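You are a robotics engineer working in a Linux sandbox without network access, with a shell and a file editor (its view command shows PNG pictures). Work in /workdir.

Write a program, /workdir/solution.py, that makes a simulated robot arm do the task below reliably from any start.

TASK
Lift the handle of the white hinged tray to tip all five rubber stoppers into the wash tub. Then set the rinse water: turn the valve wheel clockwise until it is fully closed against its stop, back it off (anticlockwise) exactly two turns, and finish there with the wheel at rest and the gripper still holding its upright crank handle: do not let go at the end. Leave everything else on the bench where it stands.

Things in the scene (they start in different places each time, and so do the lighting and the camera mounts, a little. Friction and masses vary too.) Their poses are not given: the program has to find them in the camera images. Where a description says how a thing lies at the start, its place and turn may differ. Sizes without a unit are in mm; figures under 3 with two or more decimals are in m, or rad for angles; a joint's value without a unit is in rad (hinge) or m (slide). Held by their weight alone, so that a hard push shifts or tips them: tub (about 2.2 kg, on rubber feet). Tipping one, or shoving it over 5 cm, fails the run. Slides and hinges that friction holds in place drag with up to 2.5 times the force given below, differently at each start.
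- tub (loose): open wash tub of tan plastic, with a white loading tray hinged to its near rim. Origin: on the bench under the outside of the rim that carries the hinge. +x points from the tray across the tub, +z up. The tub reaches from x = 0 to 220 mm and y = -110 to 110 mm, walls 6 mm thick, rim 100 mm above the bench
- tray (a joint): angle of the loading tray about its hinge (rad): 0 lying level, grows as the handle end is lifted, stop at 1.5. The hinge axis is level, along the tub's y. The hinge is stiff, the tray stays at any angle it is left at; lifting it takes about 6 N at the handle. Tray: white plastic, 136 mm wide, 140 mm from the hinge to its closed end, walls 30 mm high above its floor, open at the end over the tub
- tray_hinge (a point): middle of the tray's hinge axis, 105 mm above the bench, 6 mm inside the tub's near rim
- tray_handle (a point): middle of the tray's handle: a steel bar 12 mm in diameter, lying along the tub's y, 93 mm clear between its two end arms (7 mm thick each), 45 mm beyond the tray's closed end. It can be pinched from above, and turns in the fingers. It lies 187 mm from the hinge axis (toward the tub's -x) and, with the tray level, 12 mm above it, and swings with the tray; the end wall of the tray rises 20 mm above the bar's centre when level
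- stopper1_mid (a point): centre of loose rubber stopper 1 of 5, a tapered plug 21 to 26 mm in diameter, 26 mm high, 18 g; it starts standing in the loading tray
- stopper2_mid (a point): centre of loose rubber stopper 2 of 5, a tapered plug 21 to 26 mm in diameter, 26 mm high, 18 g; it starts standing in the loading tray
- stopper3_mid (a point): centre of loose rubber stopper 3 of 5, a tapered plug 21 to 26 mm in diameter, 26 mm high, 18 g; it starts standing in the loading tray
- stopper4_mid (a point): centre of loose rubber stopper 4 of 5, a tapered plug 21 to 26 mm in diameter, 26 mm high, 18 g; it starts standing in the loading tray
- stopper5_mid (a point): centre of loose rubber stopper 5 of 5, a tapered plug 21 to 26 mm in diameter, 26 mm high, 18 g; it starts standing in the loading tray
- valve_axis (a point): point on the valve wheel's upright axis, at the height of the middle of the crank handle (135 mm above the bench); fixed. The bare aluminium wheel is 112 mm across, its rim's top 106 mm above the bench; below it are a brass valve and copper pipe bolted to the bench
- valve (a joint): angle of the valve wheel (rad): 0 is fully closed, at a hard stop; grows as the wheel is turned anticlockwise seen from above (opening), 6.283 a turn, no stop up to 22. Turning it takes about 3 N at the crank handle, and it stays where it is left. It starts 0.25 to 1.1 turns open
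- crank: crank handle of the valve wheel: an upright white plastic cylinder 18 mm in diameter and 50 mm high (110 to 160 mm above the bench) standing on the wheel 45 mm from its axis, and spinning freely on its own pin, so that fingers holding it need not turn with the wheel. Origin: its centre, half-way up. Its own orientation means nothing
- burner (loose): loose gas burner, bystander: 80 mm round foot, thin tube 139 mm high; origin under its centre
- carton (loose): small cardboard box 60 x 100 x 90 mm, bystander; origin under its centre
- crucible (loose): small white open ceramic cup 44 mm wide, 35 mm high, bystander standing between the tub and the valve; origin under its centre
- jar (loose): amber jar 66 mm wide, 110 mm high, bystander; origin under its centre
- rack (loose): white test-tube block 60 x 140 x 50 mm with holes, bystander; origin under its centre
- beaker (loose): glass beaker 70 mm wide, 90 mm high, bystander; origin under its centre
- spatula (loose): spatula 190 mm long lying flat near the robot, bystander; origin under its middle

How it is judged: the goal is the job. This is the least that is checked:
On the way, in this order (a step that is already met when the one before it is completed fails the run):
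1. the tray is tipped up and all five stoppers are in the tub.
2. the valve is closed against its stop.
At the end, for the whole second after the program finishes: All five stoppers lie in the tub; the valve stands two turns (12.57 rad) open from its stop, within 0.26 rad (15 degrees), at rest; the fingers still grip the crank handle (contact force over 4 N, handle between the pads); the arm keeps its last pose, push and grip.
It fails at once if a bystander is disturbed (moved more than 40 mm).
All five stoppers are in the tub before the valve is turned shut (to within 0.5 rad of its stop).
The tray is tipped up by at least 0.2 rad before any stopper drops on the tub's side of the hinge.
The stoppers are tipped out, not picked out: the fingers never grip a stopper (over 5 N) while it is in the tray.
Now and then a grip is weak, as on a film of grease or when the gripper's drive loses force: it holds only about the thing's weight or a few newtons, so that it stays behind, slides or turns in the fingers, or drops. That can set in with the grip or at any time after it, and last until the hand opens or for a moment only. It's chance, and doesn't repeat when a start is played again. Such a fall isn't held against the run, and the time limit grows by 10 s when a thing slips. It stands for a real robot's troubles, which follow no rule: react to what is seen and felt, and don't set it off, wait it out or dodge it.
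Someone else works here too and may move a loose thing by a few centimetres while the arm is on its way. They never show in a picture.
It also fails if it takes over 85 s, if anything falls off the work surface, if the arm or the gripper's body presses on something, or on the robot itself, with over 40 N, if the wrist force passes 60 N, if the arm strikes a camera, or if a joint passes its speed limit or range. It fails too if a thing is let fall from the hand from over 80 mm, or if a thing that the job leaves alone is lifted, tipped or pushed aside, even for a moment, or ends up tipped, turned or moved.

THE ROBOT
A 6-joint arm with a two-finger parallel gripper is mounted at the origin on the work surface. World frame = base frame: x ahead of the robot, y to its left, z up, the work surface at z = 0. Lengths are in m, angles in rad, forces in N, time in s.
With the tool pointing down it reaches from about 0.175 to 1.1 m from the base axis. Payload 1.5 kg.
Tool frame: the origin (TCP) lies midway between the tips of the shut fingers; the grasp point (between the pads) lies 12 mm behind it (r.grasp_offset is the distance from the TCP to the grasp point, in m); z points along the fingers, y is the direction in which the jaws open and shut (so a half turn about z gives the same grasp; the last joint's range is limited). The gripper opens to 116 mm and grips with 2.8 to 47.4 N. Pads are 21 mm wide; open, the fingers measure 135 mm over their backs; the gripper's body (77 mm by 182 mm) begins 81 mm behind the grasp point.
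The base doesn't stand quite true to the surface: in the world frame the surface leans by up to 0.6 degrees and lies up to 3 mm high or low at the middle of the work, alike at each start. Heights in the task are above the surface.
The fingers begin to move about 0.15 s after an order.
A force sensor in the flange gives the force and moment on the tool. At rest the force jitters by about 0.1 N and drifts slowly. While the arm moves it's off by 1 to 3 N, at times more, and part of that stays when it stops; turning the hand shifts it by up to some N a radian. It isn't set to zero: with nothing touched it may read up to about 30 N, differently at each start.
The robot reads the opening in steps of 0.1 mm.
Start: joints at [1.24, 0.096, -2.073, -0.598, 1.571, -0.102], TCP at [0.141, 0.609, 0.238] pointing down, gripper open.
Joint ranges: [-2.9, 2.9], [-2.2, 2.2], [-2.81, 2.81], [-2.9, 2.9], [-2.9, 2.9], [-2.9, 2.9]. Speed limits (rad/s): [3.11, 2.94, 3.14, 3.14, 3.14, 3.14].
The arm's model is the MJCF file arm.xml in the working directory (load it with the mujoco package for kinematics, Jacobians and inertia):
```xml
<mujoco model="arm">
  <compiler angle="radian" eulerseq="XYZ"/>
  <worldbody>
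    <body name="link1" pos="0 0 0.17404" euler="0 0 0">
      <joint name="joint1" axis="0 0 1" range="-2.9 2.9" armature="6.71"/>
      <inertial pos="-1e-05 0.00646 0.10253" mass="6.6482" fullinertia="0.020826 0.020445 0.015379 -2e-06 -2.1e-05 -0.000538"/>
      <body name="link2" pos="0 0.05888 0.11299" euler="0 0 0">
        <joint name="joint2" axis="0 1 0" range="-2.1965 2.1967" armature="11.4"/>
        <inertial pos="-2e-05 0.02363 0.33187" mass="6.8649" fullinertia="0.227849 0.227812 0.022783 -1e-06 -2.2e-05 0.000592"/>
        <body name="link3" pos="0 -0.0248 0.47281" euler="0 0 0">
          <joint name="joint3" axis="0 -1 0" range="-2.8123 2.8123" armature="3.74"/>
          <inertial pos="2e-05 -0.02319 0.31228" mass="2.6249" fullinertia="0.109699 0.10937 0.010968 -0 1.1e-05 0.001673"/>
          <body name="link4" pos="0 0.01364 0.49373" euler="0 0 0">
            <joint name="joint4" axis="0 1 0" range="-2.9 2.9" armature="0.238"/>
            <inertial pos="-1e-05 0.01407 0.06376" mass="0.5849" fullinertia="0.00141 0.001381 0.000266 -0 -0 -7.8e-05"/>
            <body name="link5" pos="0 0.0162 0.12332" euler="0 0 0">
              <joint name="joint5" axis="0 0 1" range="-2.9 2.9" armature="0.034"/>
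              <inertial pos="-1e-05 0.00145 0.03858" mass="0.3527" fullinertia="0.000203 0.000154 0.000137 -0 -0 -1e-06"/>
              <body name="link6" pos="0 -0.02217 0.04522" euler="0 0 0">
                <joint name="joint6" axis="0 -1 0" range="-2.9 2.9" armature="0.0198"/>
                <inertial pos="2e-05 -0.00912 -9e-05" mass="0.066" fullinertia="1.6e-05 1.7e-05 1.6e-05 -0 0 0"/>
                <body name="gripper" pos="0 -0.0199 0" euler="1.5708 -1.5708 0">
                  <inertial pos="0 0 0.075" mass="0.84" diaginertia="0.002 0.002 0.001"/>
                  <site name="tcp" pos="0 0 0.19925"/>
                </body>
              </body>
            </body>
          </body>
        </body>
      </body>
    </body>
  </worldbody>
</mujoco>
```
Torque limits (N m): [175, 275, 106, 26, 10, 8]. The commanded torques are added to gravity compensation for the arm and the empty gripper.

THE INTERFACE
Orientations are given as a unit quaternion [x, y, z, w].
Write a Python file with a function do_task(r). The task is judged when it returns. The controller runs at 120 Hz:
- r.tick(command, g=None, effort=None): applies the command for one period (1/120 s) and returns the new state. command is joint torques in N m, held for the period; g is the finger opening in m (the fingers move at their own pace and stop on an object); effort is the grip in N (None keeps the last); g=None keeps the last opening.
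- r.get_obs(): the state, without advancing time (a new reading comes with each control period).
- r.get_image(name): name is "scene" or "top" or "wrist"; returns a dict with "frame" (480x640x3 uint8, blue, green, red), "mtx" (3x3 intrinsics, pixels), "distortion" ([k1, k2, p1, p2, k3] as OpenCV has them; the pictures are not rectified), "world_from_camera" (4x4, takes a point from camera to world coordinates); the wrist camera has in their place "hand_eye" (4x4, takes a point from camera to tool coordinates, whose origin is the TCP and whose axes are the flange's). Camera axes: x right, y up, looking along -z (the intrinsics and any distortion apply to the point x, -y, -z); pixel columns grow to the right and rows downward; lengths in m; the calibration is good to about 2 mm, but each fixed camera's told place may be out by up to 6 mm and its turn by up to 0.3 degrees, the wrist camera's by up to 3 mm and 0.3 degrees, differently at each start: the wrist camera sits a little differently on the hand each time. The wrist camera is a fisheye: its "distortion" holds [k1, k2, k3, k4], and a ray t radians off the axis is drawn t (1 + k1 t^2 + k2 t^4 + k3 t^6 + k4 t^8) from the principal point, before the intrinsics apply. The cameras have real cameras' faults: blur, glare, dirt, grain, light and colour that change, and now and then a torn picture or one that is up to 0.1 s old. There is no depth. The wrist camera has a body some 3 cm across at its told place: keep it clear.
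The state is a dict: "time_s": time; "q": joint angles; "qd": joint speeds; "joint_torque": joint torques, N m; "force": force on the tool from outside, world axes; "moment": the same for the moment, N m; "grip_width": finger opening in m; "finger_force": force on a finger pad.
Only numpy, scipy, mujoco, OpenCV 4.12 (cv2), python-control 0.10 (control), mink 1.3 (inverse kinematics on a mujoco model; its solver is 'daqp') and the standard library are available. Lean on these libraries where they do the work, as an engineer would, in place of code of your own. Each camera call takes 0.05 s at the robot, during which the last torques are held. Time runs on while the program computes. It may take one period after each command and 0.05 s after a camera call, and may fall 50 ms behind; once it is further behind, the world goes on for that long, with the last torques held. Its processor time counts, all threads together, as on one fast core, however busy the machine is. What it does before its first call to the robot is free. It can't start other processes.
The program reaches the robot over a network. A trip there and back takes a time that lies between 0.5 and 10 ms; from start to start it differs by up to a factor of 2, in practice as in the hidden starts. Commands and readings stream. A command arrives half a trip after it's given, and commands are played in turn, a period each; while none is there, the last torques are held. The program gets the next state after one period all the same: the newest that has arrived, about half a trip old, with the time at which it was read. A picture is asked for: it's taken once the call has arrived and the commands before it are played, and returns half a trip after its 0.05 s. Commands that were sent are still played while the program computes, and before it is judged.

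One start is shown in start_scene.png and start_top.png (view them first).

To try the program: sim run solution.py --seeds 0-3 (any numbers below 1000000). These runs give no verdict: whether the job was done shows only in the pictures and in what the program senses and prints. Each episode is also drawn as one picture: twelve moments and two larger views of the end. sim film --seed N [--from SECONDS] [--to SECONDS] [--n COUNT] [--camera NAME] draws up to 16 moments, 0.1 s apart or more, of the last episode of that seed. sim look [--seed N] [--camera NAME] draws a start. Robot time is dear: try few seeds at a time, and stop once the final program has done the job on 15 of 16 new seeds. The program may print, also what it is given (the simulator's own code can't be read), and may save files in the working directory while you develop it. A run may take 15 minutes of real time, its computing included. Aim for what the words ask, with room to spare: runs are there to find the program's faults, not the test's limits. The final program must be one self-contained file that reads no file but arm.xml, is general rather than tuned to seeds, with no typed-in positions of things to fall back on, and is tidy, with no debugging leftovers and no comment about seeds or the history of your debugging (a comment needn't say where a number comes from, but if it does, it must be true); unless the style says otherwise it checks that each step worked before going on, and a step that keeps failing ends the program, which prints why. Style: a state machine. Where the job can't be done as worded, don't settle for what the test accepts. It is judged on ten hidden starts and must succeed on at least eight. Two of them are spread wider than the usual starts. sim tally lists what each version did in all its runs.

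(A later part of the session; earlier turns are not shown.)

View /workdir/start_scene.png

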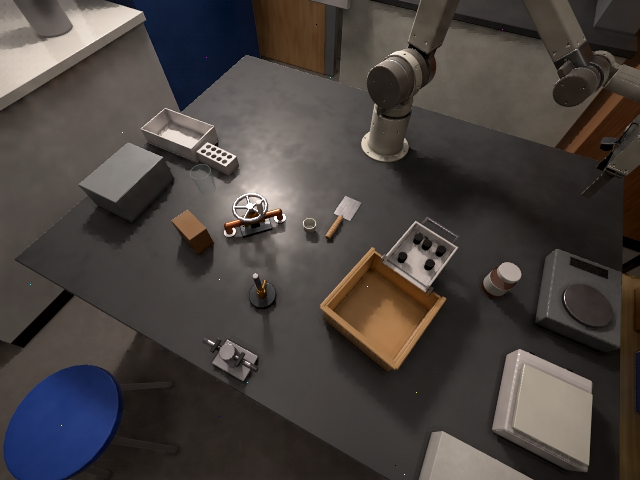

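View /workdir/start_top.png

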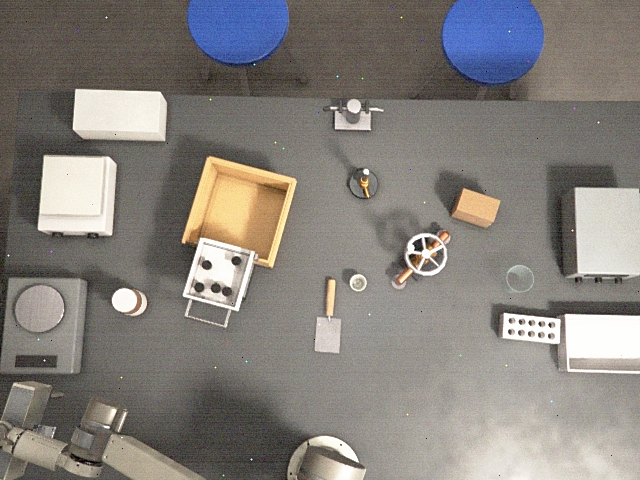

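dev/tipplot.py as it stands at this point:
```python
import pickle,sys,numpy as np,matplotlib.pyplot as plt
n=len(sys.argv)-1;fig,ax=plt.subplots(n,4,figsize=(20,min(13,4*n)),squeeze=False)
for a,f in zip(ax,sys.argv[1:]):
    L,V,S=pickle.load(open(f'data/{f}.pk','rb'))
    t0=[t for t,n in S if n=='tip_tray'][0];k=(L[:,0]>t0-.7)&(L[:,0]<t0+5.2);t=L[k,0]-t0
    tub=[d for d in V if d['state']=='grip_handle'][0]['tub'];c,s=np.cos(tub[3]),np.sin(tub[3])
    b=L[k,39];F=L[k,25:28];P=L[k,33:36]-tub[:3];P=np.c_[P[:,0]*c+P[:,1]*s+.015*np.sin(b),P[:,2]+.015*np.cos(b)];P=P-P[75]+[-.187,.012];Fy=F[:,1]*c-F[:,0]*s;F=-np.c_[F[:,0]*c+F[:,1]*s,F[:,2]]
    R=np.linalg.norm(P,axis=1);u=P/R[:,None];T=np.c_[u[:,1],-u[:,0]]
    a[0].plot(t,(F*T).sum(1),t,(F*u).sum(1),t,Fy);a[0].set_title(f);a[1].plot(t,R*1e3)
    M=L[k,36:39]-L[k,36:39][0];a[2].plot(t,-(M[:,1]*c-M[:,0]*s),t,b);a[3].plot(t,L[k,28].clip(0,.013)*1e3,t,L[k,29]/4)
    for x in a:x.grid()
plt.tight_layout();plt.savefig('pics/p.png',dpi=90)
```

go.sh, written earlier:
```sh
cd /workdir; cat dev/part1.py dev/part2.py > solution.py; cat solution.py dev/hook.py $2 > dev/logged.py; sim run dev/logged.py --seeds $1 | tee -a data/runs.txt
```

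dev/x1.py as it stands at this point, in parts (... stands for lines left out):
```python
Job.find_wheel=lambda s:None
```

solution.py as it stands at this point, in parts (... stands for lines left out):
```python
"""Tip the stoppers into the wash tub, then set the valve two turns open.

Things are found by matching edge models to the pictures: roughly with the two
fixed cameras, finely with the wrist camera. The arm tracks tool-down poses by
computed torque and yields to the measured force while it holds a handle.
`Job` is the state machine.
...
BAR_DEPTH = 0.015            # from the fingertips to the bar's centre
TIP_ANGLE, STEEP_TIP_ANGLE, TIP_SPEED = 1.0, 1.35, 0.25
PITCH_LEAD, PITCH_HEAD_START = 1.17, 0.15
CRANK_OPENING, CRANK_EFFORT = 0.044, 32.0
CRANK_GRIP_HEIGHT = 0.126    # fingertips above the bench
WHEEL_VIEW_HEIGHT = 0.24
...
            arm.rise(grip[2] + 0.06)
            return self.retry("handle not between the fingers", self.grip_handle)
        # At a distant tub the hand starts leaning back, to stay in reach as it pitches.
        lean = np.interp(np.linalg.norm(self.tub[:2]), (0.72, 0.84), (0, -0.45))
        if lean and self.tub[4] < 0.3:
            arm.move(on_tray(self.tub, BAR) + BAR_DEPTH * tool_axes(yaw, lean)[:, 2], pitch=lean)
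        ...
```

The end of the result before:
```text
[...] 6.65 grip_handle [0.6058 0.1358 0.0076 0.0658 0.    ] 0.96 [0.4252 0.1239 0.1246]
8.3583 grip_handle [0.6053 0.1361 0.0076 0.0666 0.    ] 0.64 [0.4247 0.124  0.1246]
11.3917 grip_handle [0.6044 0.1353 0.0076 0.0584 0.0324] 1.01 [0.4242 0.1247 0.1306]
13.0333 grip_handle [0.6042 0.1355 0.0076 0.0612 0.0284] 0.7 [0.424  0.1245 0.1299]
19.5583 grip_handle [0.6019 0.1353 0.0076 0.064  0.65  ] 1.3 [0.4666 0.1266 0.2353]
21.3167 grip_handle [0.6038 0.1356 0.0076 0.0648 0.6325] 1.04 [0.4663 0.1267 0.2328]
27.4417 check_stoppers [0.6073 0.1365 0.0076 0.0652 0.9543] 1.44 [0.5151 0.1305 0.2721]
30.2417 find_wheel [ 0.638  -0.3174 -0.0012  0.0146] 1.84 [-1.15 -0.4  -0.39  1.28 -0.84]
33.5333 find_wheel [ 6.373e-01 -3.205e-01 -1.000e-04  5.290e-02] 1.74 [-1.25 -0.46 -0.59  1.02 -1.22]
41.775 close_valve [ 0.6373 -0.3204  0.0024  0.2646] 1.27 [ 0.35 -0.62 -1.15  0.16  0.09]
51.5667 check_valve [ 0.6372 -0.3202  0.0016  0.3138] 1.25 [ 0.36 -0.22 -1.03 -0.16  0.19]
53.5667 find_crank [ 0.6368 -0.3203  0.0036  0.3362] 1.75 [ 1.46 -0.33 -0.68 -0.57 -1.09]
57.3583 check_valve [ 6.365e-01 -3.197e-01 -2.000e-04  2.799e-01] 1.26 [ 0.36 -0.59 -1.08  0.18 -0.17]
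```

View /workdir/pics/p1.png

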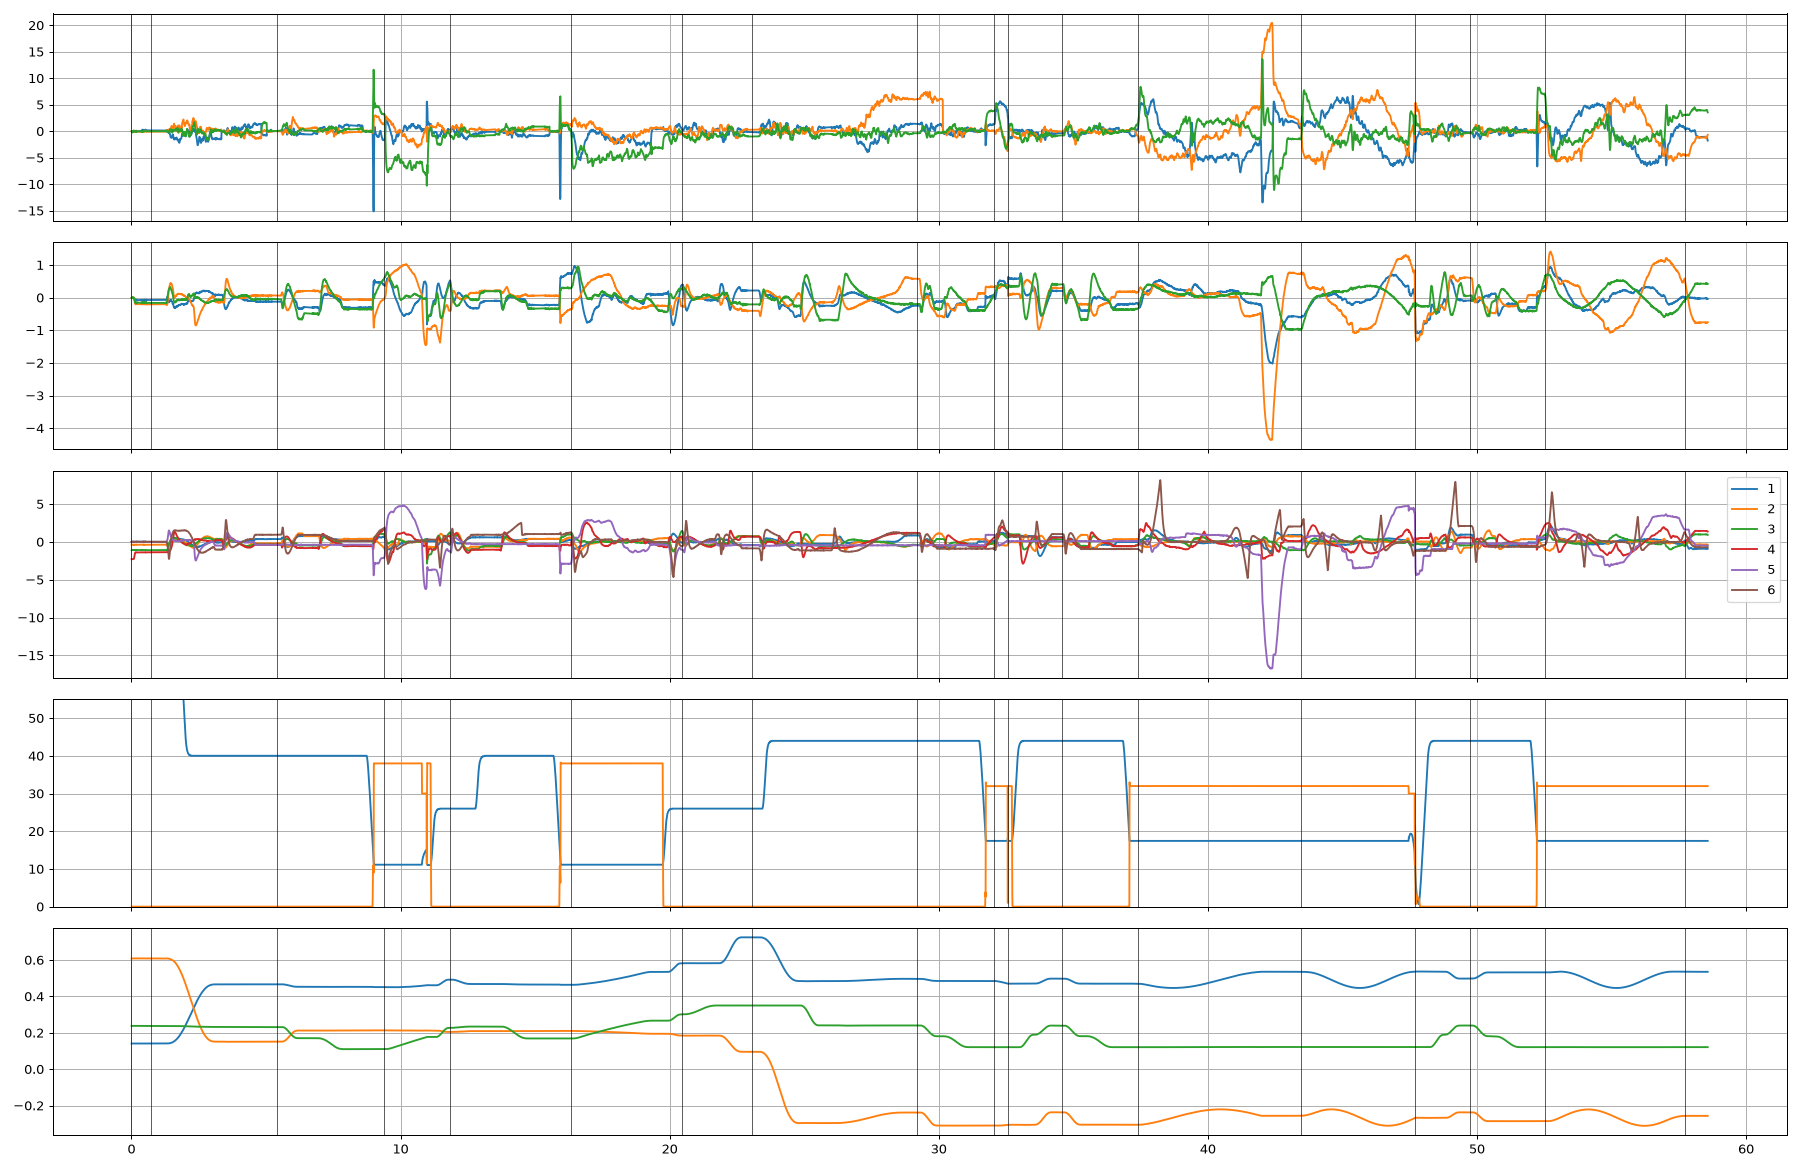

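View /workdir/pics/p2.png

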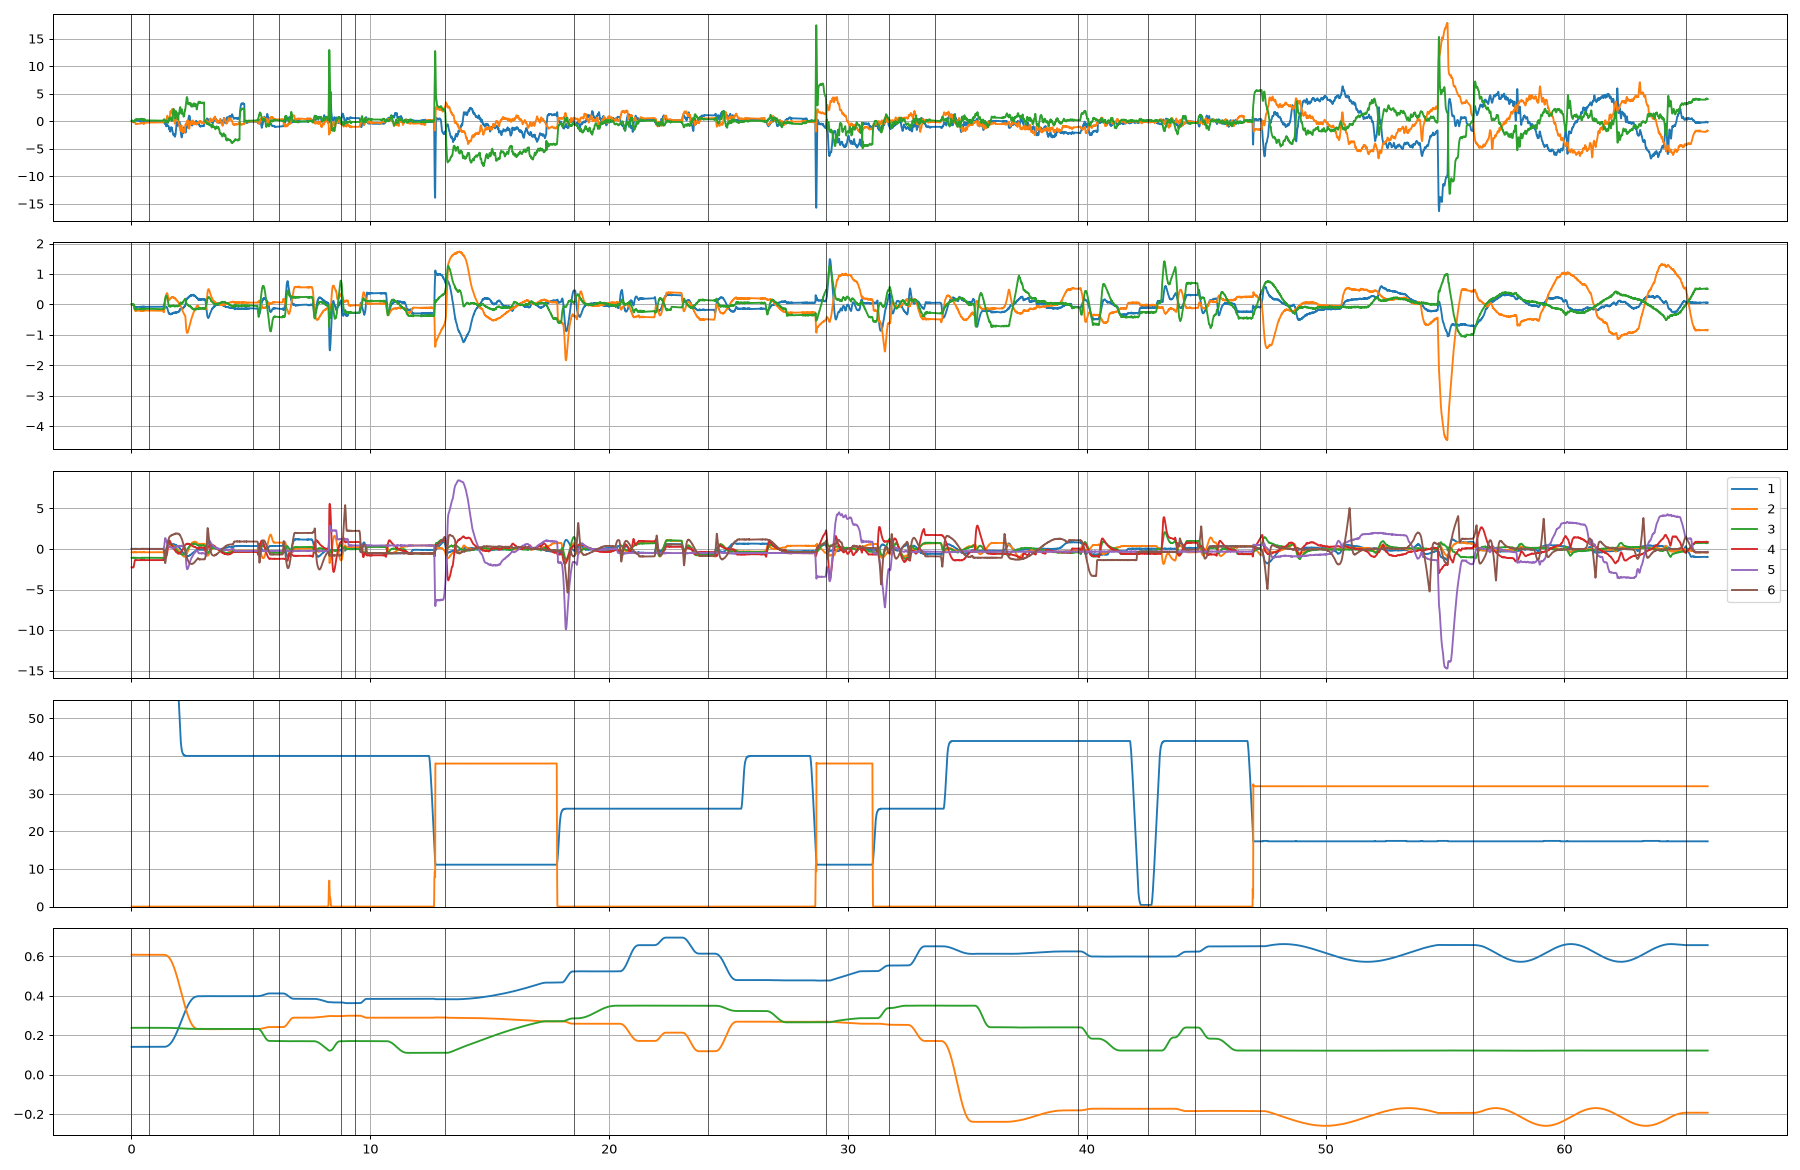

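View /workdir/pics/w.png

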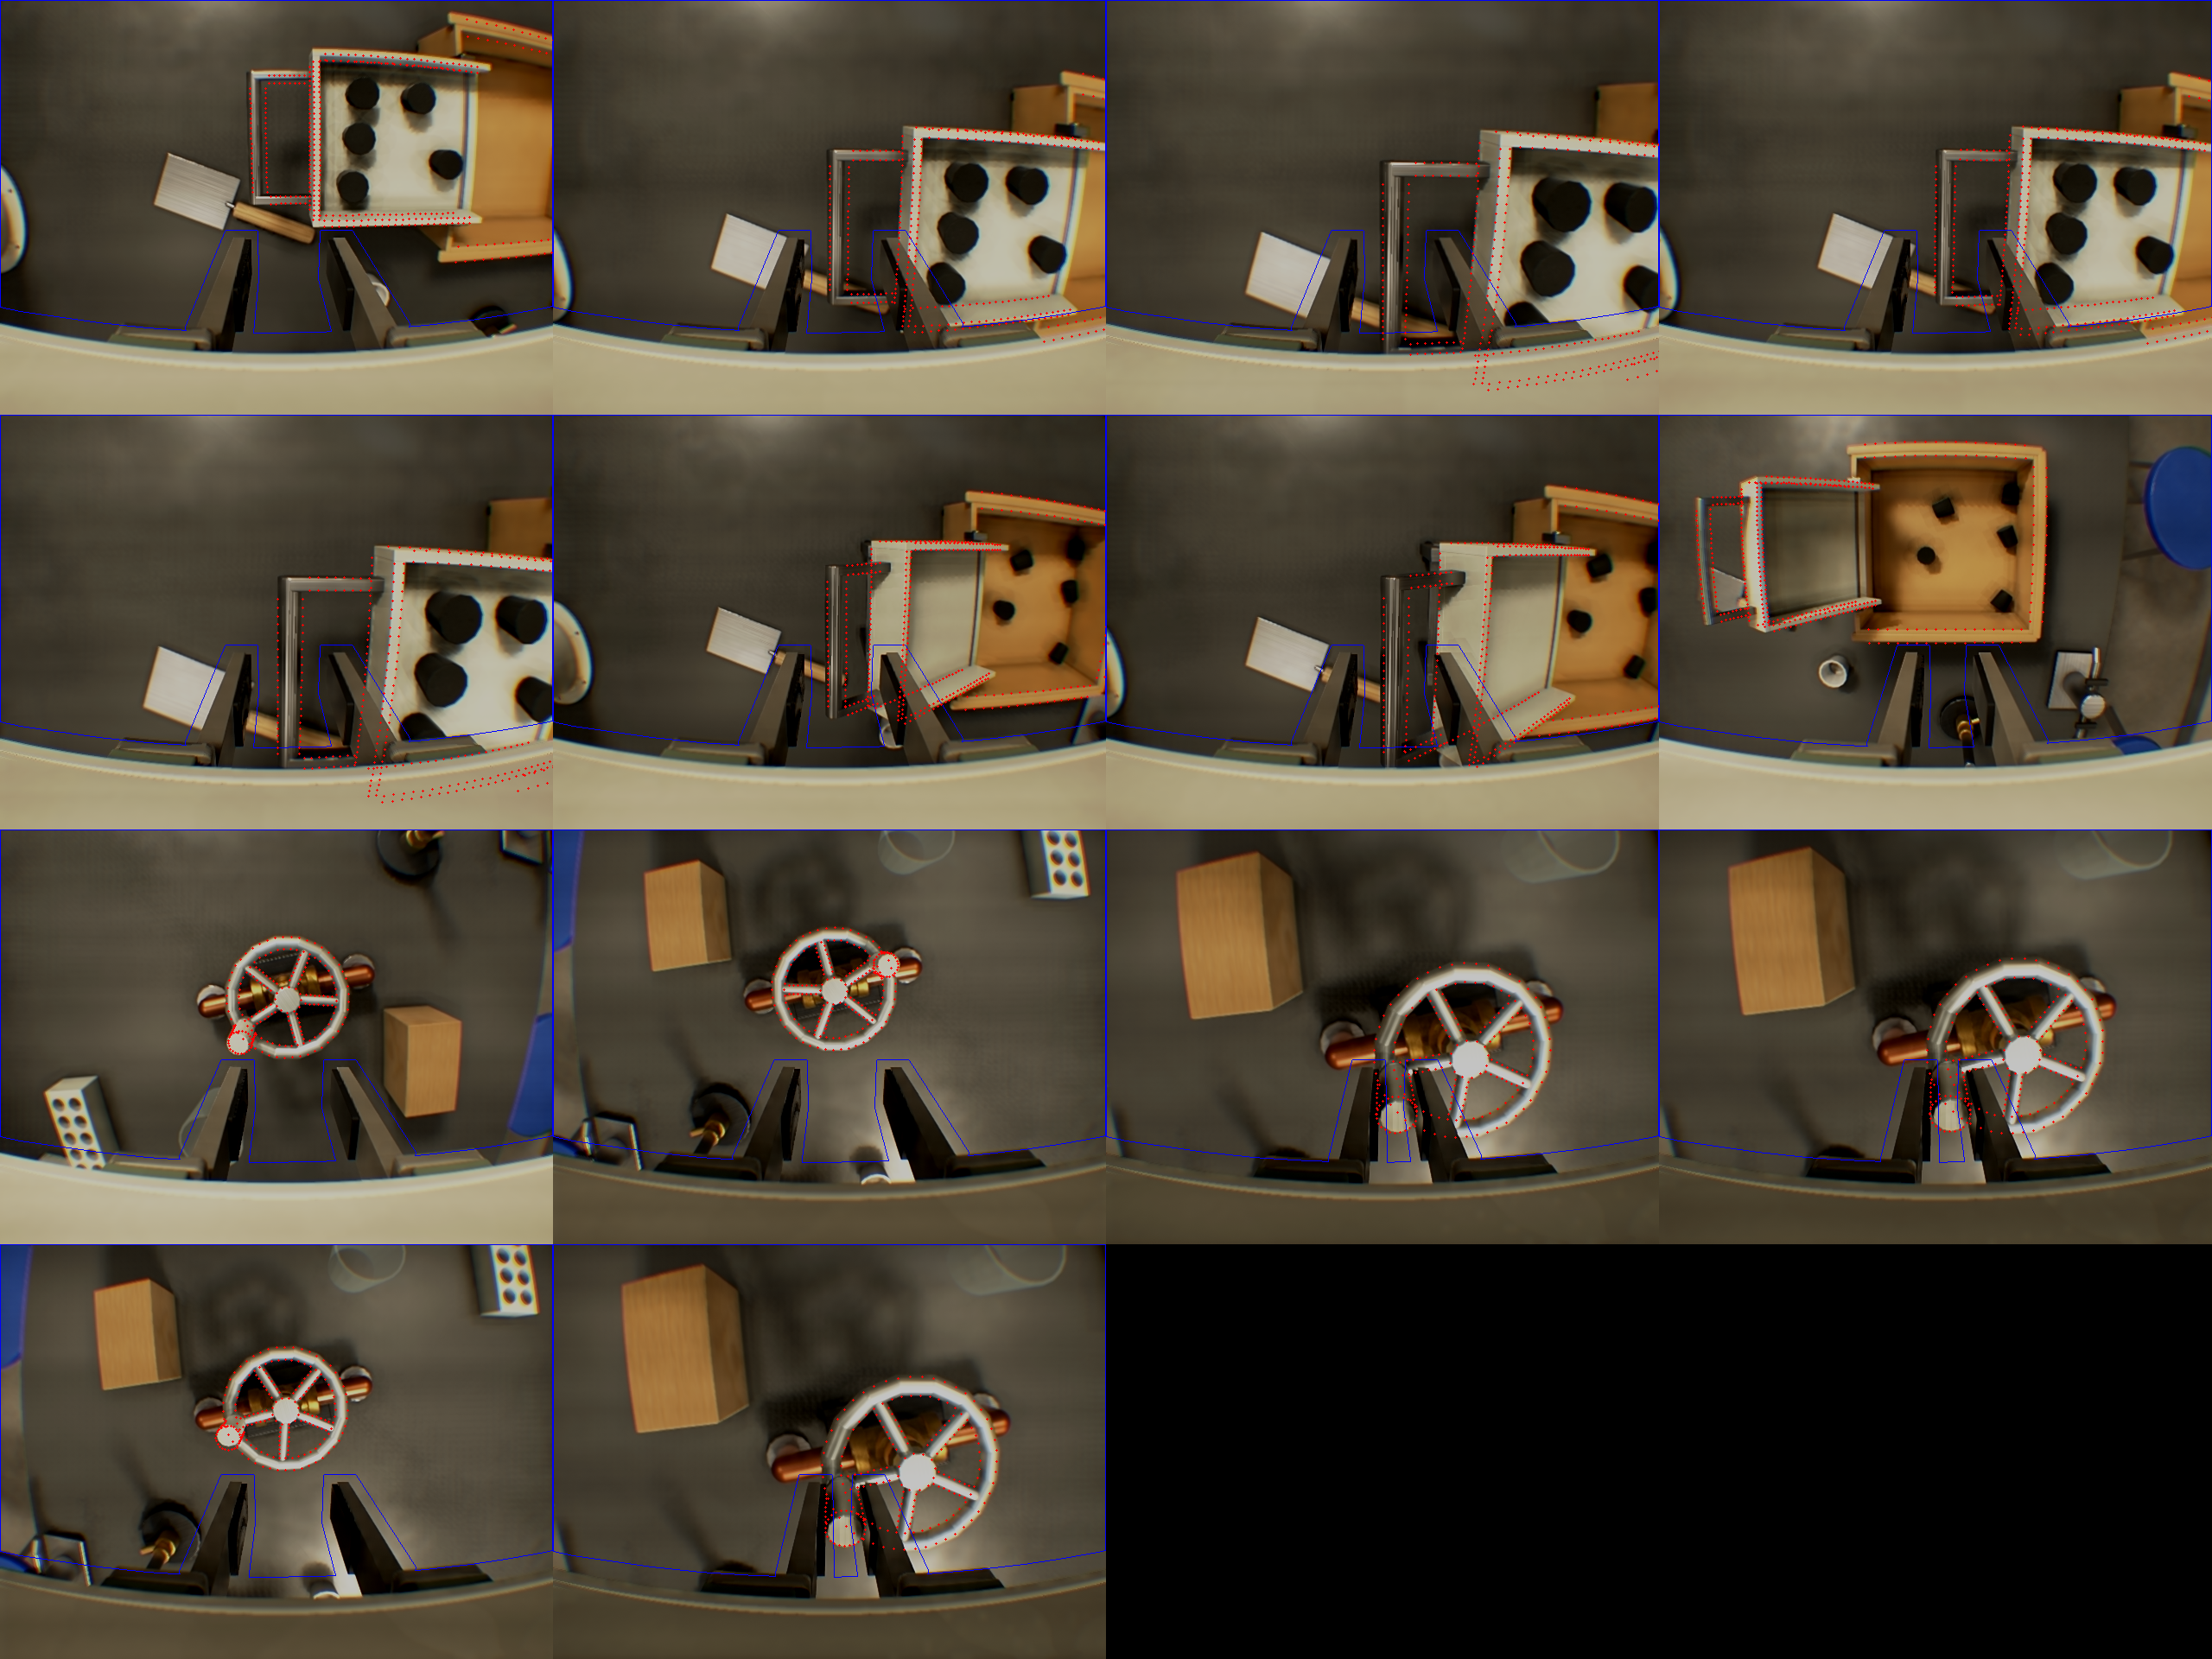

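```bash
cd /workdir; python - <<'E'
s=open('dev/part2.py').read()
s=s.replace("lean = np.interp(np.linalg.norm(self.tub[:2]), (0.72, 0.84), (0, -0.45))","lean = np.interp(np.linalg.norm(self.tub[:2]), LEAN_DISTANCES, (0, -MAX_LEAN))")
s=s.replace("CRANK_OPENING, CRANK_EFFORT =","LEAN_DISTANCES, MAX_LEAN = (0.72, 0.84), 0.45\nCRANK_OPENING, CRANK_EFFORT =")
open('dev/part2.py','w').write(s)
s=open('dev/part1.py').read()
s=s.replace("tracks tool-down poses by","tracks hand poses by")
open('dev/part1.py','w').write(s)
E
printf "Job.find_wheel=lambda s:None\nLEAN_DISTANCES=(.3,.4)\n" > dev/x3.py; sh dev/go.sh 1 dev/x3.py; python dev/tipplot.py r93bf93c8; sed -n '/^def survey/,$p' solution.py
```

View /workdir/pics/p.png

```text
seed 1: ran (19.18 s, 1.16 s of it while the program computed)
  peaks (forces smoothed over 0.04 s; joint_speed as a share of its limit): {'wrist_N': 8.75, 'joint_speed': 0.74}
  printed:
     17.7 s  five stoppers in the tub; tray at 1.00 rad, tub 2 mm from where it stood
    LOG r93bf93c8 [(0.0, 'survey'), (0.7, 'find_handle'), (5.1, 'grip_handle'), (9.8, 'tip_tray'), (15.2, 'check_stoppers'), (17.7, '<lambda>')]
seed 1 drawn, picture: /workdir/pics/film_50_1.png
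1 run
def survey(views):
    """Rough poses of tub and wheel, anywhere on the bench ahead of the robot."""
    low, high = (0.25, -0.6), (0.9, 0.6)
    x, y, yaw = search(views, LEVEL_TUB[::2], np.arange(-0.9, 0.91, 0.05), low, high, 0.004, 2)
    tub = np.array([x, y, 0.0, yaw, 0.0])
    x, y, yaw = search(views, WHEEL_EDGES, SPOKE_YAWS, low, high, 0.003, 3)
    return tub, np.array([x, y, 0.0, yaw])


def locate_tub(view, guess, fit_height=False):
    """Tub pose and match score from a wrist picture; the tub may have been moved."""
    pose, tilted = np.array(guess), guess[4] > 0
    steps = (0.002, 0.002, 0.003 * fit_height, 0.01, 0.015 * tilted)
    if tilted:
        tilts = np.arange(max(pose[4] - 0.4, 0.001), pose[4] + 0.15, 0.01)
        pose[4] = max(tilts, key=lambda tilt: view.match(tub_model(np.r_[pose[:4], tilt]), 2.5))
    shifted = pose.copy()
    shifted[[0, 1, 3]] = search([view], tub_model(pose * (0, 0, 1, 0, 1)),
                                pose[3] + np.arange(-0.3, 0.31, 0.025),
                                pose[:2] - 0.08, pose[:2] + 0.08, 0.002)
    here, elsewhere = (refine(view, tub_model, start, steps) for start in (pose, shifted))
    return elsewhere if elsewhere[1] > 1.2 * here[1] else here


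def floor_picture(view, to_world, xs, ys):
    """A floor at 1 mm a pixel, at the height of stoppers on it; `to_world` places its points."""
    x, y = np.meshgrid(np.arange(*xs, 0.001), np.arange(*ys, 0.001))
    return view.rectify(to_world(np.dstack([x, y, np.full_like(x, 0.018)])))


def count_spots(mask):
    """Number of stopper-sized spots in a floor picture's mask, touching or not."""
    mask = cv2.medianBlur(np.pad(mask, 4).astype(np.uint8), 5)
    depth, count = cv2.distanceTransform(mask, cv2.DIST_L2, 5), 0
    while depth.max() > 6:
        cv2.circle(depth, cv2.minMaxLoc(depth)[3], 18, 0, -1)
        count += 1
    return count


def stoppers_in_tub(view, tub):
    """Stoppers are dark and colourless, while the tub is tan even in shadow."""
    image, valid = floor_picture(view, lambda p: p @ rot_z(tub[3]).T + tub[:3],
                                 (0.004, 0.216), (-0.106, 0.106))
    red, tan = image[..., 2], image[..., 2] - image[..., 0]
    dark = red < 0.7 * np.median(red)
    grey = np.percentile(np.where(dark, tan, tan.max()), 1)
    return count_spots(valid & dark & (tan - grey < 0.2 * (np.median(tan) - grey)))


def stoppers_in_tray(view, tub):
    """Stoppers are darker than the tray all round them; the walls' shadows are long."""
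    image, valid = floor_picture(view, lambda p: on_tray(tub, p), (-0.125, 0.005), (-0.064, 0.064))
    light = image.mean(axis=2) + 5
    around = np.minimum(*(cv2.morphologyEx(light, cv2.MORPH_CLOSE, np.ones(shape, np.uint8))
                          for shape in ((1, 55), (55, 1))))
    return count_spots(valid & (light < 0.55 * around))


def locate_wheel(view, guess, reach):
    """Wheel pose and match score from a wrist picture, for any one of the spokes."""
    x, y, yaw = search([view], moved(WHEEL_EDGES, np.eye(3), guess[2] * UP),
                       np.arange(16) * SPOKE_STEP / 16, guess[:2] - reach, guess[:2] + reach, 0.0015)
    return refine(view, wheel_model, (x, y, guess[2], yaw), (0.0015, 0.0015, 0.004, 0.03))


def nearest_spoke(spoke, bearing):
    """The bearing, not wrapped, of the spoke that is closest to `bearing`."""
    return spoke + SPOKE_STEP * np.round((bearing - spoke) / SPOKE_STEP)


def crank_scores(view, wheel):
    """Evidence for the crank on each spoke, counting from the wheel pose's own.

    The crank's outline should be seen, and the wheel's edges behind it should not.
    """
    edges = wheel_model(wheel)
    points = view.outline(edges)
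    sight = (view.eye - points) / (view.eye[2] - points[:, 2:])
    passes = np.stack([points + sight * (wheel[2] + height - points[:, 2:])
                       for height in np.linspace(0.115, CRANK_TOP, 6)])
    scores = []
    for k in range(5):
        pose, score = refine(view, crank_model, wheel + (0, 0, 0, k * SPOKE_STEP), (0, 0, 0, 0.02))
        off_axis = passes - pose[:3] - CRANK_RADIUS * heading(pose[3])
        hidden = np.linalg.norm(off_axis[..., :2], axis=-1).min(0) < 0.4 * CRANK_DIAMETER
        scores.append(score - 0.5 * view.match(edges[hidden]) if hidden.any() else score)
    return np.array(scores)


# ------------------------------------------------------------------------ arm

class Failure(Exception):
    """The job cannot go on."""


class Arm:
    """Tracks a TCP position and a hand yaw and pitch (see tool_axes)."""

    BANDWIDTH = np.array([22.0, 22.0, 24.0, 30.0, 36.0, 30.0])
    DRY_FRICTION = np.array([9.6, 14.0, 7.4, 1.7, 0.5, 0.49])
    VISCOUS_FRICTION = np.array([8.0, 14.0, 6.7, 0.6, 0.3, 0.33])
    YIELD = np.array([0.0014, 0.0014, 0.0005])   # m/s per N; the arm is stiffest in z
    SPEED_LIMIT = 2.8
    TORQUE_LIMIT = np.array([175, 275, 106, 26, 10, 8])

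    def __init__(self, robot):
        self.robot = robot
        self.model = mujoco.MjModel.from_xml_path("arm.xml")
        self.model.opt.gravity[:] = 0
        self.model.opt.disableflags |= mujoco.mjtDisableBit.mjDSBL_CONSTRAINT
        self.model.jnt_range[:] += (0.02, -0.02)
        self.data = mujoco.MjData(self.model)
        self.ik = mink.Configuration(self.model)
        self.ik_task = mink.FrameTask("tcp", "site", position_cost=30.0, orientation_cost=1.0)
        self.obs = robot.get_obs()
        self.opening = self.effort = None
        self.force_zero = self.obs["force"].copy()
        self.force, self.hand_bias = np.zeros((2, 3))
        self.recent_forces = deque([self.force_zero], maxlen=18)
        tool = self.tool()
        self.position, self.yaw = tool[:3, 3], np.arctan2(tool[1, 0], tool[0, 0])
        self.ik.update(self.obs["q"])
        self.pitch = 0.0
        self.q_ref = self._solve(self.position)
        self.qd_ref, self.qdd_ref, self.integral = np.zeros((3, 6))

    def tool(self):
        """Measured tool pose (4x4)."""
        self.data.qpos[:] = self.obs["q"]
        mujoco.mj_kinematics(self.model, self.data)
        pose = np.eye(4)
        pose[:3, :3] = self.data.site("tcp").xmat.reshape(3, 3)
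        pose[:3, 3] = self.data.site("tcp").xpos
        return pose

    def axes(self):
        """Commanded tool axes (3x3)."""
        return tool_axes(self.yaw, self.pitch)

    def _solve(self, position):
        rotation = mink.SO3.from_matrix(self.axes())
        self.ik_task.set_target(mink.SE3.from_rotation_and_translation(rotation, position))
        for _ in range(2):
            self.ik.integrate_inplace(mink.solve_ik(self.ik, [self.ik_task], 1.0, "daqp", 1e-8), 1.0)
        return self.ik.q

    def _send(self, torque):
        self.obs = self.robot.tick(np.clip(torque, -self.TORQUE_LIMIT, self.TORQUE_LIMIT),
                                   self.opening, self.effort)
        reading = self.obs["force"] - self.axes() @ self.hand_bias
        self.recent_forces.append(reading)
        self.force += 0.3 * (reading - self.force_zero - self.force)

    def step(self, position):
        """One period of computed-torque control with friction feed-forward."""
        q = self._solve(position)
        qd = (q - self.q_ref) / DT
        if abs(qd).max() > self.SPEED_LIMIT:
            raise Failure("a pose is out of the arm's reach")
        self.qdd_ref += 0.5 * (np.clip((qd - self.qd_ref) / DT, -6, 6) - self.qdd_ref)
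        error, rate_error = self.q_ref - self.obs["q"], qd - self.obs["qd"]
        self.position, self.q_ref, self.qd_ref = position, q, qd

        w = self.BANDWIDTH
        sliding = np.tanh((qd + 5 * error) / 0.01)
        self.integral = np.clip(self.integral + 0.15 * w ** 3 * error * DT, -0.02 * w * w, 0.02 * w * w)
        self.data.qpos[:], self.data.qvel[:] = self.obs["q"], qd
        self.data.qacc[:] = self.qdd_ref + w * w * error + 1.5 * w * rate_error + self.integral
        mujoco.mj_inverse(self.model, self.data)
        self._send(self.data.qfrc_inverse + self.DRY_FRICTION * sliding + self.VISCOUS_FRICTION * qd)

    def hold(self, seconds):
        for _ in range(round(seconds / DT)):
            self.step(self.position)

    def move(self, target, yaw=None, pitch=0.0, speed=0.3, max_force=None):
        """Straight minimum-jerk move. Stops and returns False on touching something."""
        start, angles = self.position, np.array([self.yaw, self.pitch])
        swing = (self.yaw if yaw is None else yaw, pitch) - angles
        distance = np.linalg.norm(target - start)
        seconds = max(distance / speed, *abs(swing) / (1.1, 0.7), 2.2 * np.sqrt(distance), 0.25)
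        for u in np.linspace(0, 1, round(seconds / DT) + 1)[1:]:
            s = u ** 3 * (10 - 15 * u + 6 * u * u)
            self.yaw, self.pitch = angles + s * swing
            self.step(start + s * (target - start))
            if max_force and np.linalg.norm(self.force) > max_force:
                return False
        return True

    def rise(self, height):
        if self.position[2] < height:
            self.move(np.r_[self.position[:2], height])

    def tare(self):
        self.hold(0.2)
        self.force_zero = np.mean(self.recent_forces, axis=0)
        self.force[:] = 0

    def level_and_calibrate(self):
        """Level the pitched hand, measuring the part of the force zero that turns with it."""
        self.tare()
        zero, axes = self.force_zero, self.axes()
        self.move(self.position)
        self.tare()
        self.hand_bias += np.linalg.lstsq(self.axes() - axes, self.force_zero - zero, rcond=0.1)[0]
        self.tare()

    def give(self, firm=np.zeros(3)):
        """This period's step (m) of yielding to the force, except along the unit vector `firm`."""
        across = np.eye(3) - np.outer(firm, firm)
        felt = across @ self.force
        felt -= np.clip(felt, -1.0, 1.0)
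        return across @ (self.YIELD * felt) * DT

    def comply(self, seconds):
        for _ in range(round(seconds / DT)):
            self.step(self.position + self.give())

    def open(self, width):
        self.opening = width
        for _ in range(round(1.5 / DT)):
            self.step(self.position)
            if self.obs["grip_width"] > width - 0.002:
                return
        raise Failure("the fingers do not open")

    def grip(self, width, effort):
        """Shut the fingers, yielding to the thing; True if they hold one this wide."""
        self.opening, self.effort = 0.0, effort
        for _ in range(15):
            before = self.obs["grip_width"]
            self.comply(0.1)
            if before < width + 0.003 and before - self.obs["grip_width"] < 0.0005:
                break
        self.comply(0.2)
        return self.holds(width)

    def holds(self, width):
        return (abs(self.obs["grip_width"] - width) < 0.003
                and self.obs["finger_force"] > 0.4 * self.effort)

    def rest(self):
        """Take the torques off; joint friction then holds the arm still."""
        self.integral[:] = 0
        self._send(np.zeros(6))

    def look(self, camera="wrist"):
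        """The median of three pictures, taken at rest."""
        self.hold(0.2)
        self.rest()
        shots = [self.robot.get_image(camera) for _ in range(3)]
        a, b, c = (shot["frame"] for shot in shots)
        frame = np.maximum(np.minimum(a, b), np.minimum(np.maximum(a, b), c))
        self.obs = self.robot.get_obs()
        return View(dict(shots[-1], frame=frame), self.tool() if camera == "wrist" else None,
                    self.obs["grip_width"])


# -------------------------------------------------------------- state machine

BAR_OPENING, BAR_RELEASE, BAR_EFFORT = 0.040, 0.026, 38.0
BAR_DEPTH = 0.015            # from the fingertips to the bar's centre
TIP_ANGLE, STEEP_TIP_ANGLE, TIP_SPEED = 1.0, 1.35, 0.25
PITCH_LEAD, PITCH_HEAD_START = 1.17, 0.15
LEAN_DISTANCES, MAX_LEAN = (0.72, 0.84), 0.45
CRANK_OPENING, CRANK_EFFORT = 0.044, 32.0
CRANK_GRIP_HEIGHT = 0.126    # fingertips above the bench
WHEEL_VIEW_HEIGHT = 0.24
TRAVEL_HEIGHT = 0.35         # clear of the raised tray
STOP_FORCE = 17.0            # over twice the stiffest wheel's drag
MIN_MATCH = 0.25
MAX_TRIES = 4


class Job:
    """Each state is a method that does one step, checks it and returns the next state."""

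    def __init__(self, robot):
        self.arm = Arm(robot)
        self.setbacks = Counter()
        self.tub = None          # x, y, z, yaw, tray angle
        self.wheel = None        # x, y, z, bearing of the crank (not wrapped)
        self.stop = None         # bearing of the crank with the valve shut
        self.tip_angle = TIP_ANGLE
        self.empty_spokes = []   # bearings at which the fingers found no crank

    def run(self):
        state = self.survey
        while state:
            state = state()

    def report(self, text):
        print(f"{self.arm.obs['time_s']:5.1f} s  {text}")

    def retry(self, why, state):
        self.setbacks[why] += 1
        if self.setbacks[why] >= MAX_TRIES:
            raise Failure(f"{why} ({MAX_TRIES} times)")
        self.report(f"{why}; trying again")
        return state

    def survey(self):
        self.tub, self.wheel = survey([self.arm.look("top"), self.arm.look("scene")])
        return self.find_handle

    # The tray.

    def bar_grip(self):
        """TCP position and yaw that pinch the tray's handle."""
        return on_tray(self.tub, BAR) - BAR_DEPTH * UP, self.tub[3] + np.pi / 2

    def see_tub(self, fit_height=False):
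        """The tub's pose (None if not seen), and how far its handle is from where expected."""
        pose, score = locate_tub(self.arm.look(), self.tub, fit_height)
        if score < MIN_MATCH:
            return None, np.inf
        return pose, np.linalg.norm(on_tray(pose, BAR) - on_tray(self.tub, BAR))

    def find_handle(self):
        arm = self.arm
        grip, yaw = self.bar_grip()
        arm.opening = BAR_OPENING
        arm.move(grip + 0.13 * UP + 0.03 * heading(self.tub[3]) - 0.06 * heading(yaw), yaw, pitch=0.9)
        arm.level_and_calibrate()
        pose, _ = self.see_tub(fit_height=True)
        if pose is None:
            return self.retry("tray not seen", self.find_handle if self.tub[4] else self.survey)
        self.tub = pose
        return self.grip_handle

    def grip_handle(self):
        """Look from just above the handle, and again before the fingers shut on it."""
        arm = self.arm
        grip, yaw = self.bar_grip()
        arm.move(grip + 0.06 * UP, yaw)
        arm.open(BAR_OPENING)
        pose, shift = self.see_tub()
        if pose is None:
            return self.retry("tray not seen", self.find_handle)
        self.tub = pose
        if shift > 0.008:
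            return self.retry("handle not where expected", self.grip_handle)
        grip, yaw = self.bar_grip()
        arm.tare()
        if not arm.move(grip, yaw, speed=0.06, max_force=8.0) or self.see_tub()[1] > 0.012:
            arm.rise(grip[2] + 0.06)
            return self.retry("handle not between the fingers", self.grip_handle)
        # At a distant tub the hand starts leaning back, to stay in reach as it pitches.
        lean = np.interp(np.linalg.norm(self.tub[:2]), LEAN_DISTANCES, (0, -MAX_LEAN))
        if lean and self.tub[4] < 0.3:
            arm.move(on_tray(self.tub, BAR) + BAR_DEPTH * tool_axes(yaw, lean)[:, 2], pitch=lean)
        arm.tare()
        if arm.grip(BAR_DIAMETER, BAR_EFFORT):
            return self.tip_tray
        self.let_go_of_handle()
        return self.retry("no hold on the handle", self.grip_handle)

    def let_go_of_handle(self):
        arm = self.arm
        arm.open(BAR_RELEASE)
        arm.move(arm.position - 0.06 * arm.axes()[:, 2], pitch=arm.pitch)

    def tip_tray(self):
        """Swing the handle about the hinge, the hand pitching a little ahead of the tray.

        The pads' friction on the bar then helps the hinge round. With the hand
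        upright it would resist, and the extra lift needed can tip the whole tub.
        """
        arm, speed = self.arm, 0.0
        start, lean = self.tub[4], arm.pitch
        offset = arm.position - BAR_DEPTH * arm.axes()[:, 2] - on_tray(self.tub, BAR)
        hinge = on_tray(self.tub, np.zeros(3))
        while (left := self.tip_angle - self.tub[4]) > 0:
            speed = min(speed + 0.8 * DT, TIP_SPEED, 0.03 + np.sqrt(1.2 * left))
            self.tub[4] += speed * DT
            lift = self.tub[4] - start
            arm.pitch = lean + PITCH_LEAD * lift + PITCH_HEAD_START * np.tanh(lift / 0.1)
            bar = on_tray(self.tub, BAR)
            offset += arm.give(unit(np.cross(heading(arm.yaw), bar - hinge)))
            arm.step(bar + offset + BAR_DEPTH * arm.axes()[:, 2])
            slipped = not arm.holds(BAR_DIAMETER)
            if slipped or np.linalg.norm(arm.force) > 25:
                self.let_go_of_handle()
                return self.retry("handle slipped" if slipped else "tray jammed",
                                  self.grip_handle if left > 0.15 else self.check_stoppers)
        arm.comply(0.3)
        self.let_go_of_handle()
        return self.check_stoppers

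    def check_stoppers(self):
        """Count the stoppers from above the tub; from more places if some are hidden."""
        arm = self.arm
        arm.move(np.r_[arm.position[:2], TRAVEL_HEIGHT])
        for spot in ((0.11, -0.06, 0), (0.14, -0.01, 0), (0.08, -0.12, 0)):
            arm.move(np.r_[self.tub[:2], TRAVEL_HEIGHT] + rot_z(self.tub[3]) @ spot)
            view = arm.look()
            pose, score = locate_tub(view, self.tub)
            if score < MIN_MATCH:
                continue
            shift, self.tub = np.linalg.norm(pose[:2] - self.tub[:2]), pose
            if stoppers_in_tub(view, pose) >= 5 and not stoppers_in_tray(view, pose):
                self.report(f"five stoppers in the tub; tray at {pose[4]:.2f} rad, "
                            f"tub {1000 * shift:.0f} mm from where it stood")
                return self.find_wheel
        if self.tub[4] > STEEP_TIP_ANGLE - 0.15:
            raise Failure("the tray is fully tipped, but five stoppers are not seen in the tub")
        self.tip_angle = STEEP_TIP_ANGLE
        return self.retry("five stoppers not seen in the tub", self.grip_handle)

    # The valve.

    def valve_yaw(self):
        """Hand yaw with the narrow side toward the raised tray and the camera away."""
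        wrist_limit = np.arctan2(self.wheel[1], self.wheel[0]) + 0.9
        return min(self.tub[3], wrist_limit) - np.pi / 2

    def view_point(self, yaw, height=WHEEL_VIEW_HEIGHT):
        return np.r_[self.wheel[:2], height] - 0.03 * heading(yaw)

    def find_wheel(self):
        """Look with the hand both ways round, which cancels the camera's mounting error."""
        arm, poses, votes = self.arm, [], np.zeros(5)
        arm.opening = CRANK_OPENING
        first_yaw = self.valve_yaw() + np.pi
        arm.move(self.view_point(first_yaw, TRAVEL_HEIGHT), first_yaw)
        for yaw in (first_yaw, self.valve_yaw()):
            arm.move(self.view_point(yaw), yaw)
            view = arm.look()
            pose, score = locate_wheel(view, self.wheel, 0.05)
            if score < MIN_MATCH:
                return self.retry("valve wheel not seen", self.find_wheel)
            if poses:
                pose[3] = nearest_spoke(pose[3], poses[0][3])
            poses.append(pose)
            votes += crank_scores(view, pose)
        self.wheel = np.mean(poses, axis=0) + (0, 0, 0, votes.argmax() * SPOKE_STEP)
        return self.grip_crank

    def crank_point(self):
        return self.wheel[:3] + CRANK_RADIUS * heading(self.wheel[3]) + CRANK_GRIP_HEIGHT * UP

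    def see_crank_in_hand(self):
        """Measure the wheel's bearing by its spokes; True if the crank is firmly mid-pad."""
        arm = self.arm
        pose, score = locate_wheel(arm.look(), self.wheel, 0.012)
        if score < MIN_MATCH:
            return False
        self.wheel[3] = nearest_spoke(pose[3], self.wheel[3])
        arm.hold(0.1)
        off_centre = np.linalg.norm((self.crank_point() - arm.tool()[:3, 3])[:2])
        return off_centre < 0.007 and arm.holds(CRANK_DIAMETER)

    def find_crank(self):
        """After losing the crank: let go, and see where it stayed."""
        arm = self.arm
        arm.open(CRANK_OPENING)
        arm.rise(CRANK_TOP + 0.03)
        arm.move(self.view_point(arm.yaw))
        view = arm.look()
        pose, score = locate_wheel(view, self.wheel, 0.012)
        if score < MIN_MATCH:
            return self.retry("valve wheel not seen", self.find_crank)
        bearings = self.wheel[3] + wrap(pose[3] + SPOKE_STEP * np.arange(5) - self.wheel[3])
        scores = crank_scores(view, pose) - 0.3 * abs(bearings - self.wheel[3])
        for empty in self.empty_spokes:
            scores[abs(wrap(bearings - empty)).argmin()] -= 10
        self.wheel[3] = bearings[scores.argmax()]
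        return self.grip_crank

    def grip_crank(self):
        arm = self.arm
        arm.move(self.crank_point() + 0.06 * UP)
        arm.tare()
        if arm.move(self.crank_point(), speed=0.06, max_force=8.0):
            arm.tare()
            if arm.grip(CRANK_DIAMETER, CRANK_EFFORT):
                self.empty_spokes.clear()
                return self.close_valve if self.stop is None else self.back_off
            if arm.obs["grip_width"] < 0.005:
                self.empty_spokes.append(self.wheel[3])
        return self.retry("no hold on the crank", self.find_crank)

    def crank(self, angle, top_speed):
        """Turn the wheel by `angle`. Returns "done", "blocked" or "slipped"."""
        arm, speed, blocked = self.arm, 0.0, 0.0
        sense, goal = np.sign(angle), self.wheel[3] + angle
        offset = arm.position - self.crank_point()
        while (left := sense * (goal - self.wheel[3])) > 0:
            along = sense * heading(self.wheel[3] + np.pi / 2)
            drag = -arm.force @ along
            speed = min(speed + 3.0 * DT, 0.03 + np.sqrt(4.0 * left),
                        top_speed * np.clip((STOP_FORCE + 3 - drag) / 9, 0, 1))
            self.wheel[3] += sense * speed * DT
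            offset += arm.give(along)
            arm.step(self.crank_point() + offset)
            if not arm.holds(CRANK_DIAMETER):
                return "slipped"
            blocked = blocked + DT if drag > STOP_FORCE else 0.0
            if blocked > 0.3:
                return "blocked"
        return "done"

    def close_valve(self):
        outcome = self.crank(-2 * TURN, 0.9)
        if outcome == "slipped":
            return self.retry("crank slipped", self.find_crank)
        if outcome == "done":
            raise Failure("the valve does not reach its stop")
        self.arm.comply(0.6)
        if not self.see_crank_in_hand():
            return self.retry("crank not seen between the pads", self.find_crank)
        self.stop = self.wheel[3]
        self.report("valve closed against its stop")
        return self.back_off

    def back_off(self):
        outcome = self.crank(self.stop + 2 * TURN - self.wheel[3], 1.5)
        if outcome != "done":
            return self.retry(f"crank {outcome}", self.find_crank)
        return self.check_valve

    def check_valve(self):
        arm = self.arm
        arm.comply(0.4)
        if not self.see_crank_in_hand():
            return self.retry("crank not seen between the pads", self.find_crank)
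        opened = self.wheel[3] - self.stop
        if abs(opened - 2 * TURN) > 0.06:
            return self.retry("valve not at two turns", self.back_off)
        self.report(f"done: valve {opened / TURN:.3f} turns open, "
                    f"crank held with {arm.obs['finger_force']:.0f} N")
        return None


def do_task(r):
    job = Job(r)
    try:
        job.run()
    except Failure as failure:
        job.report(f"giving up: {failure}")
        job.arm.rest()
```

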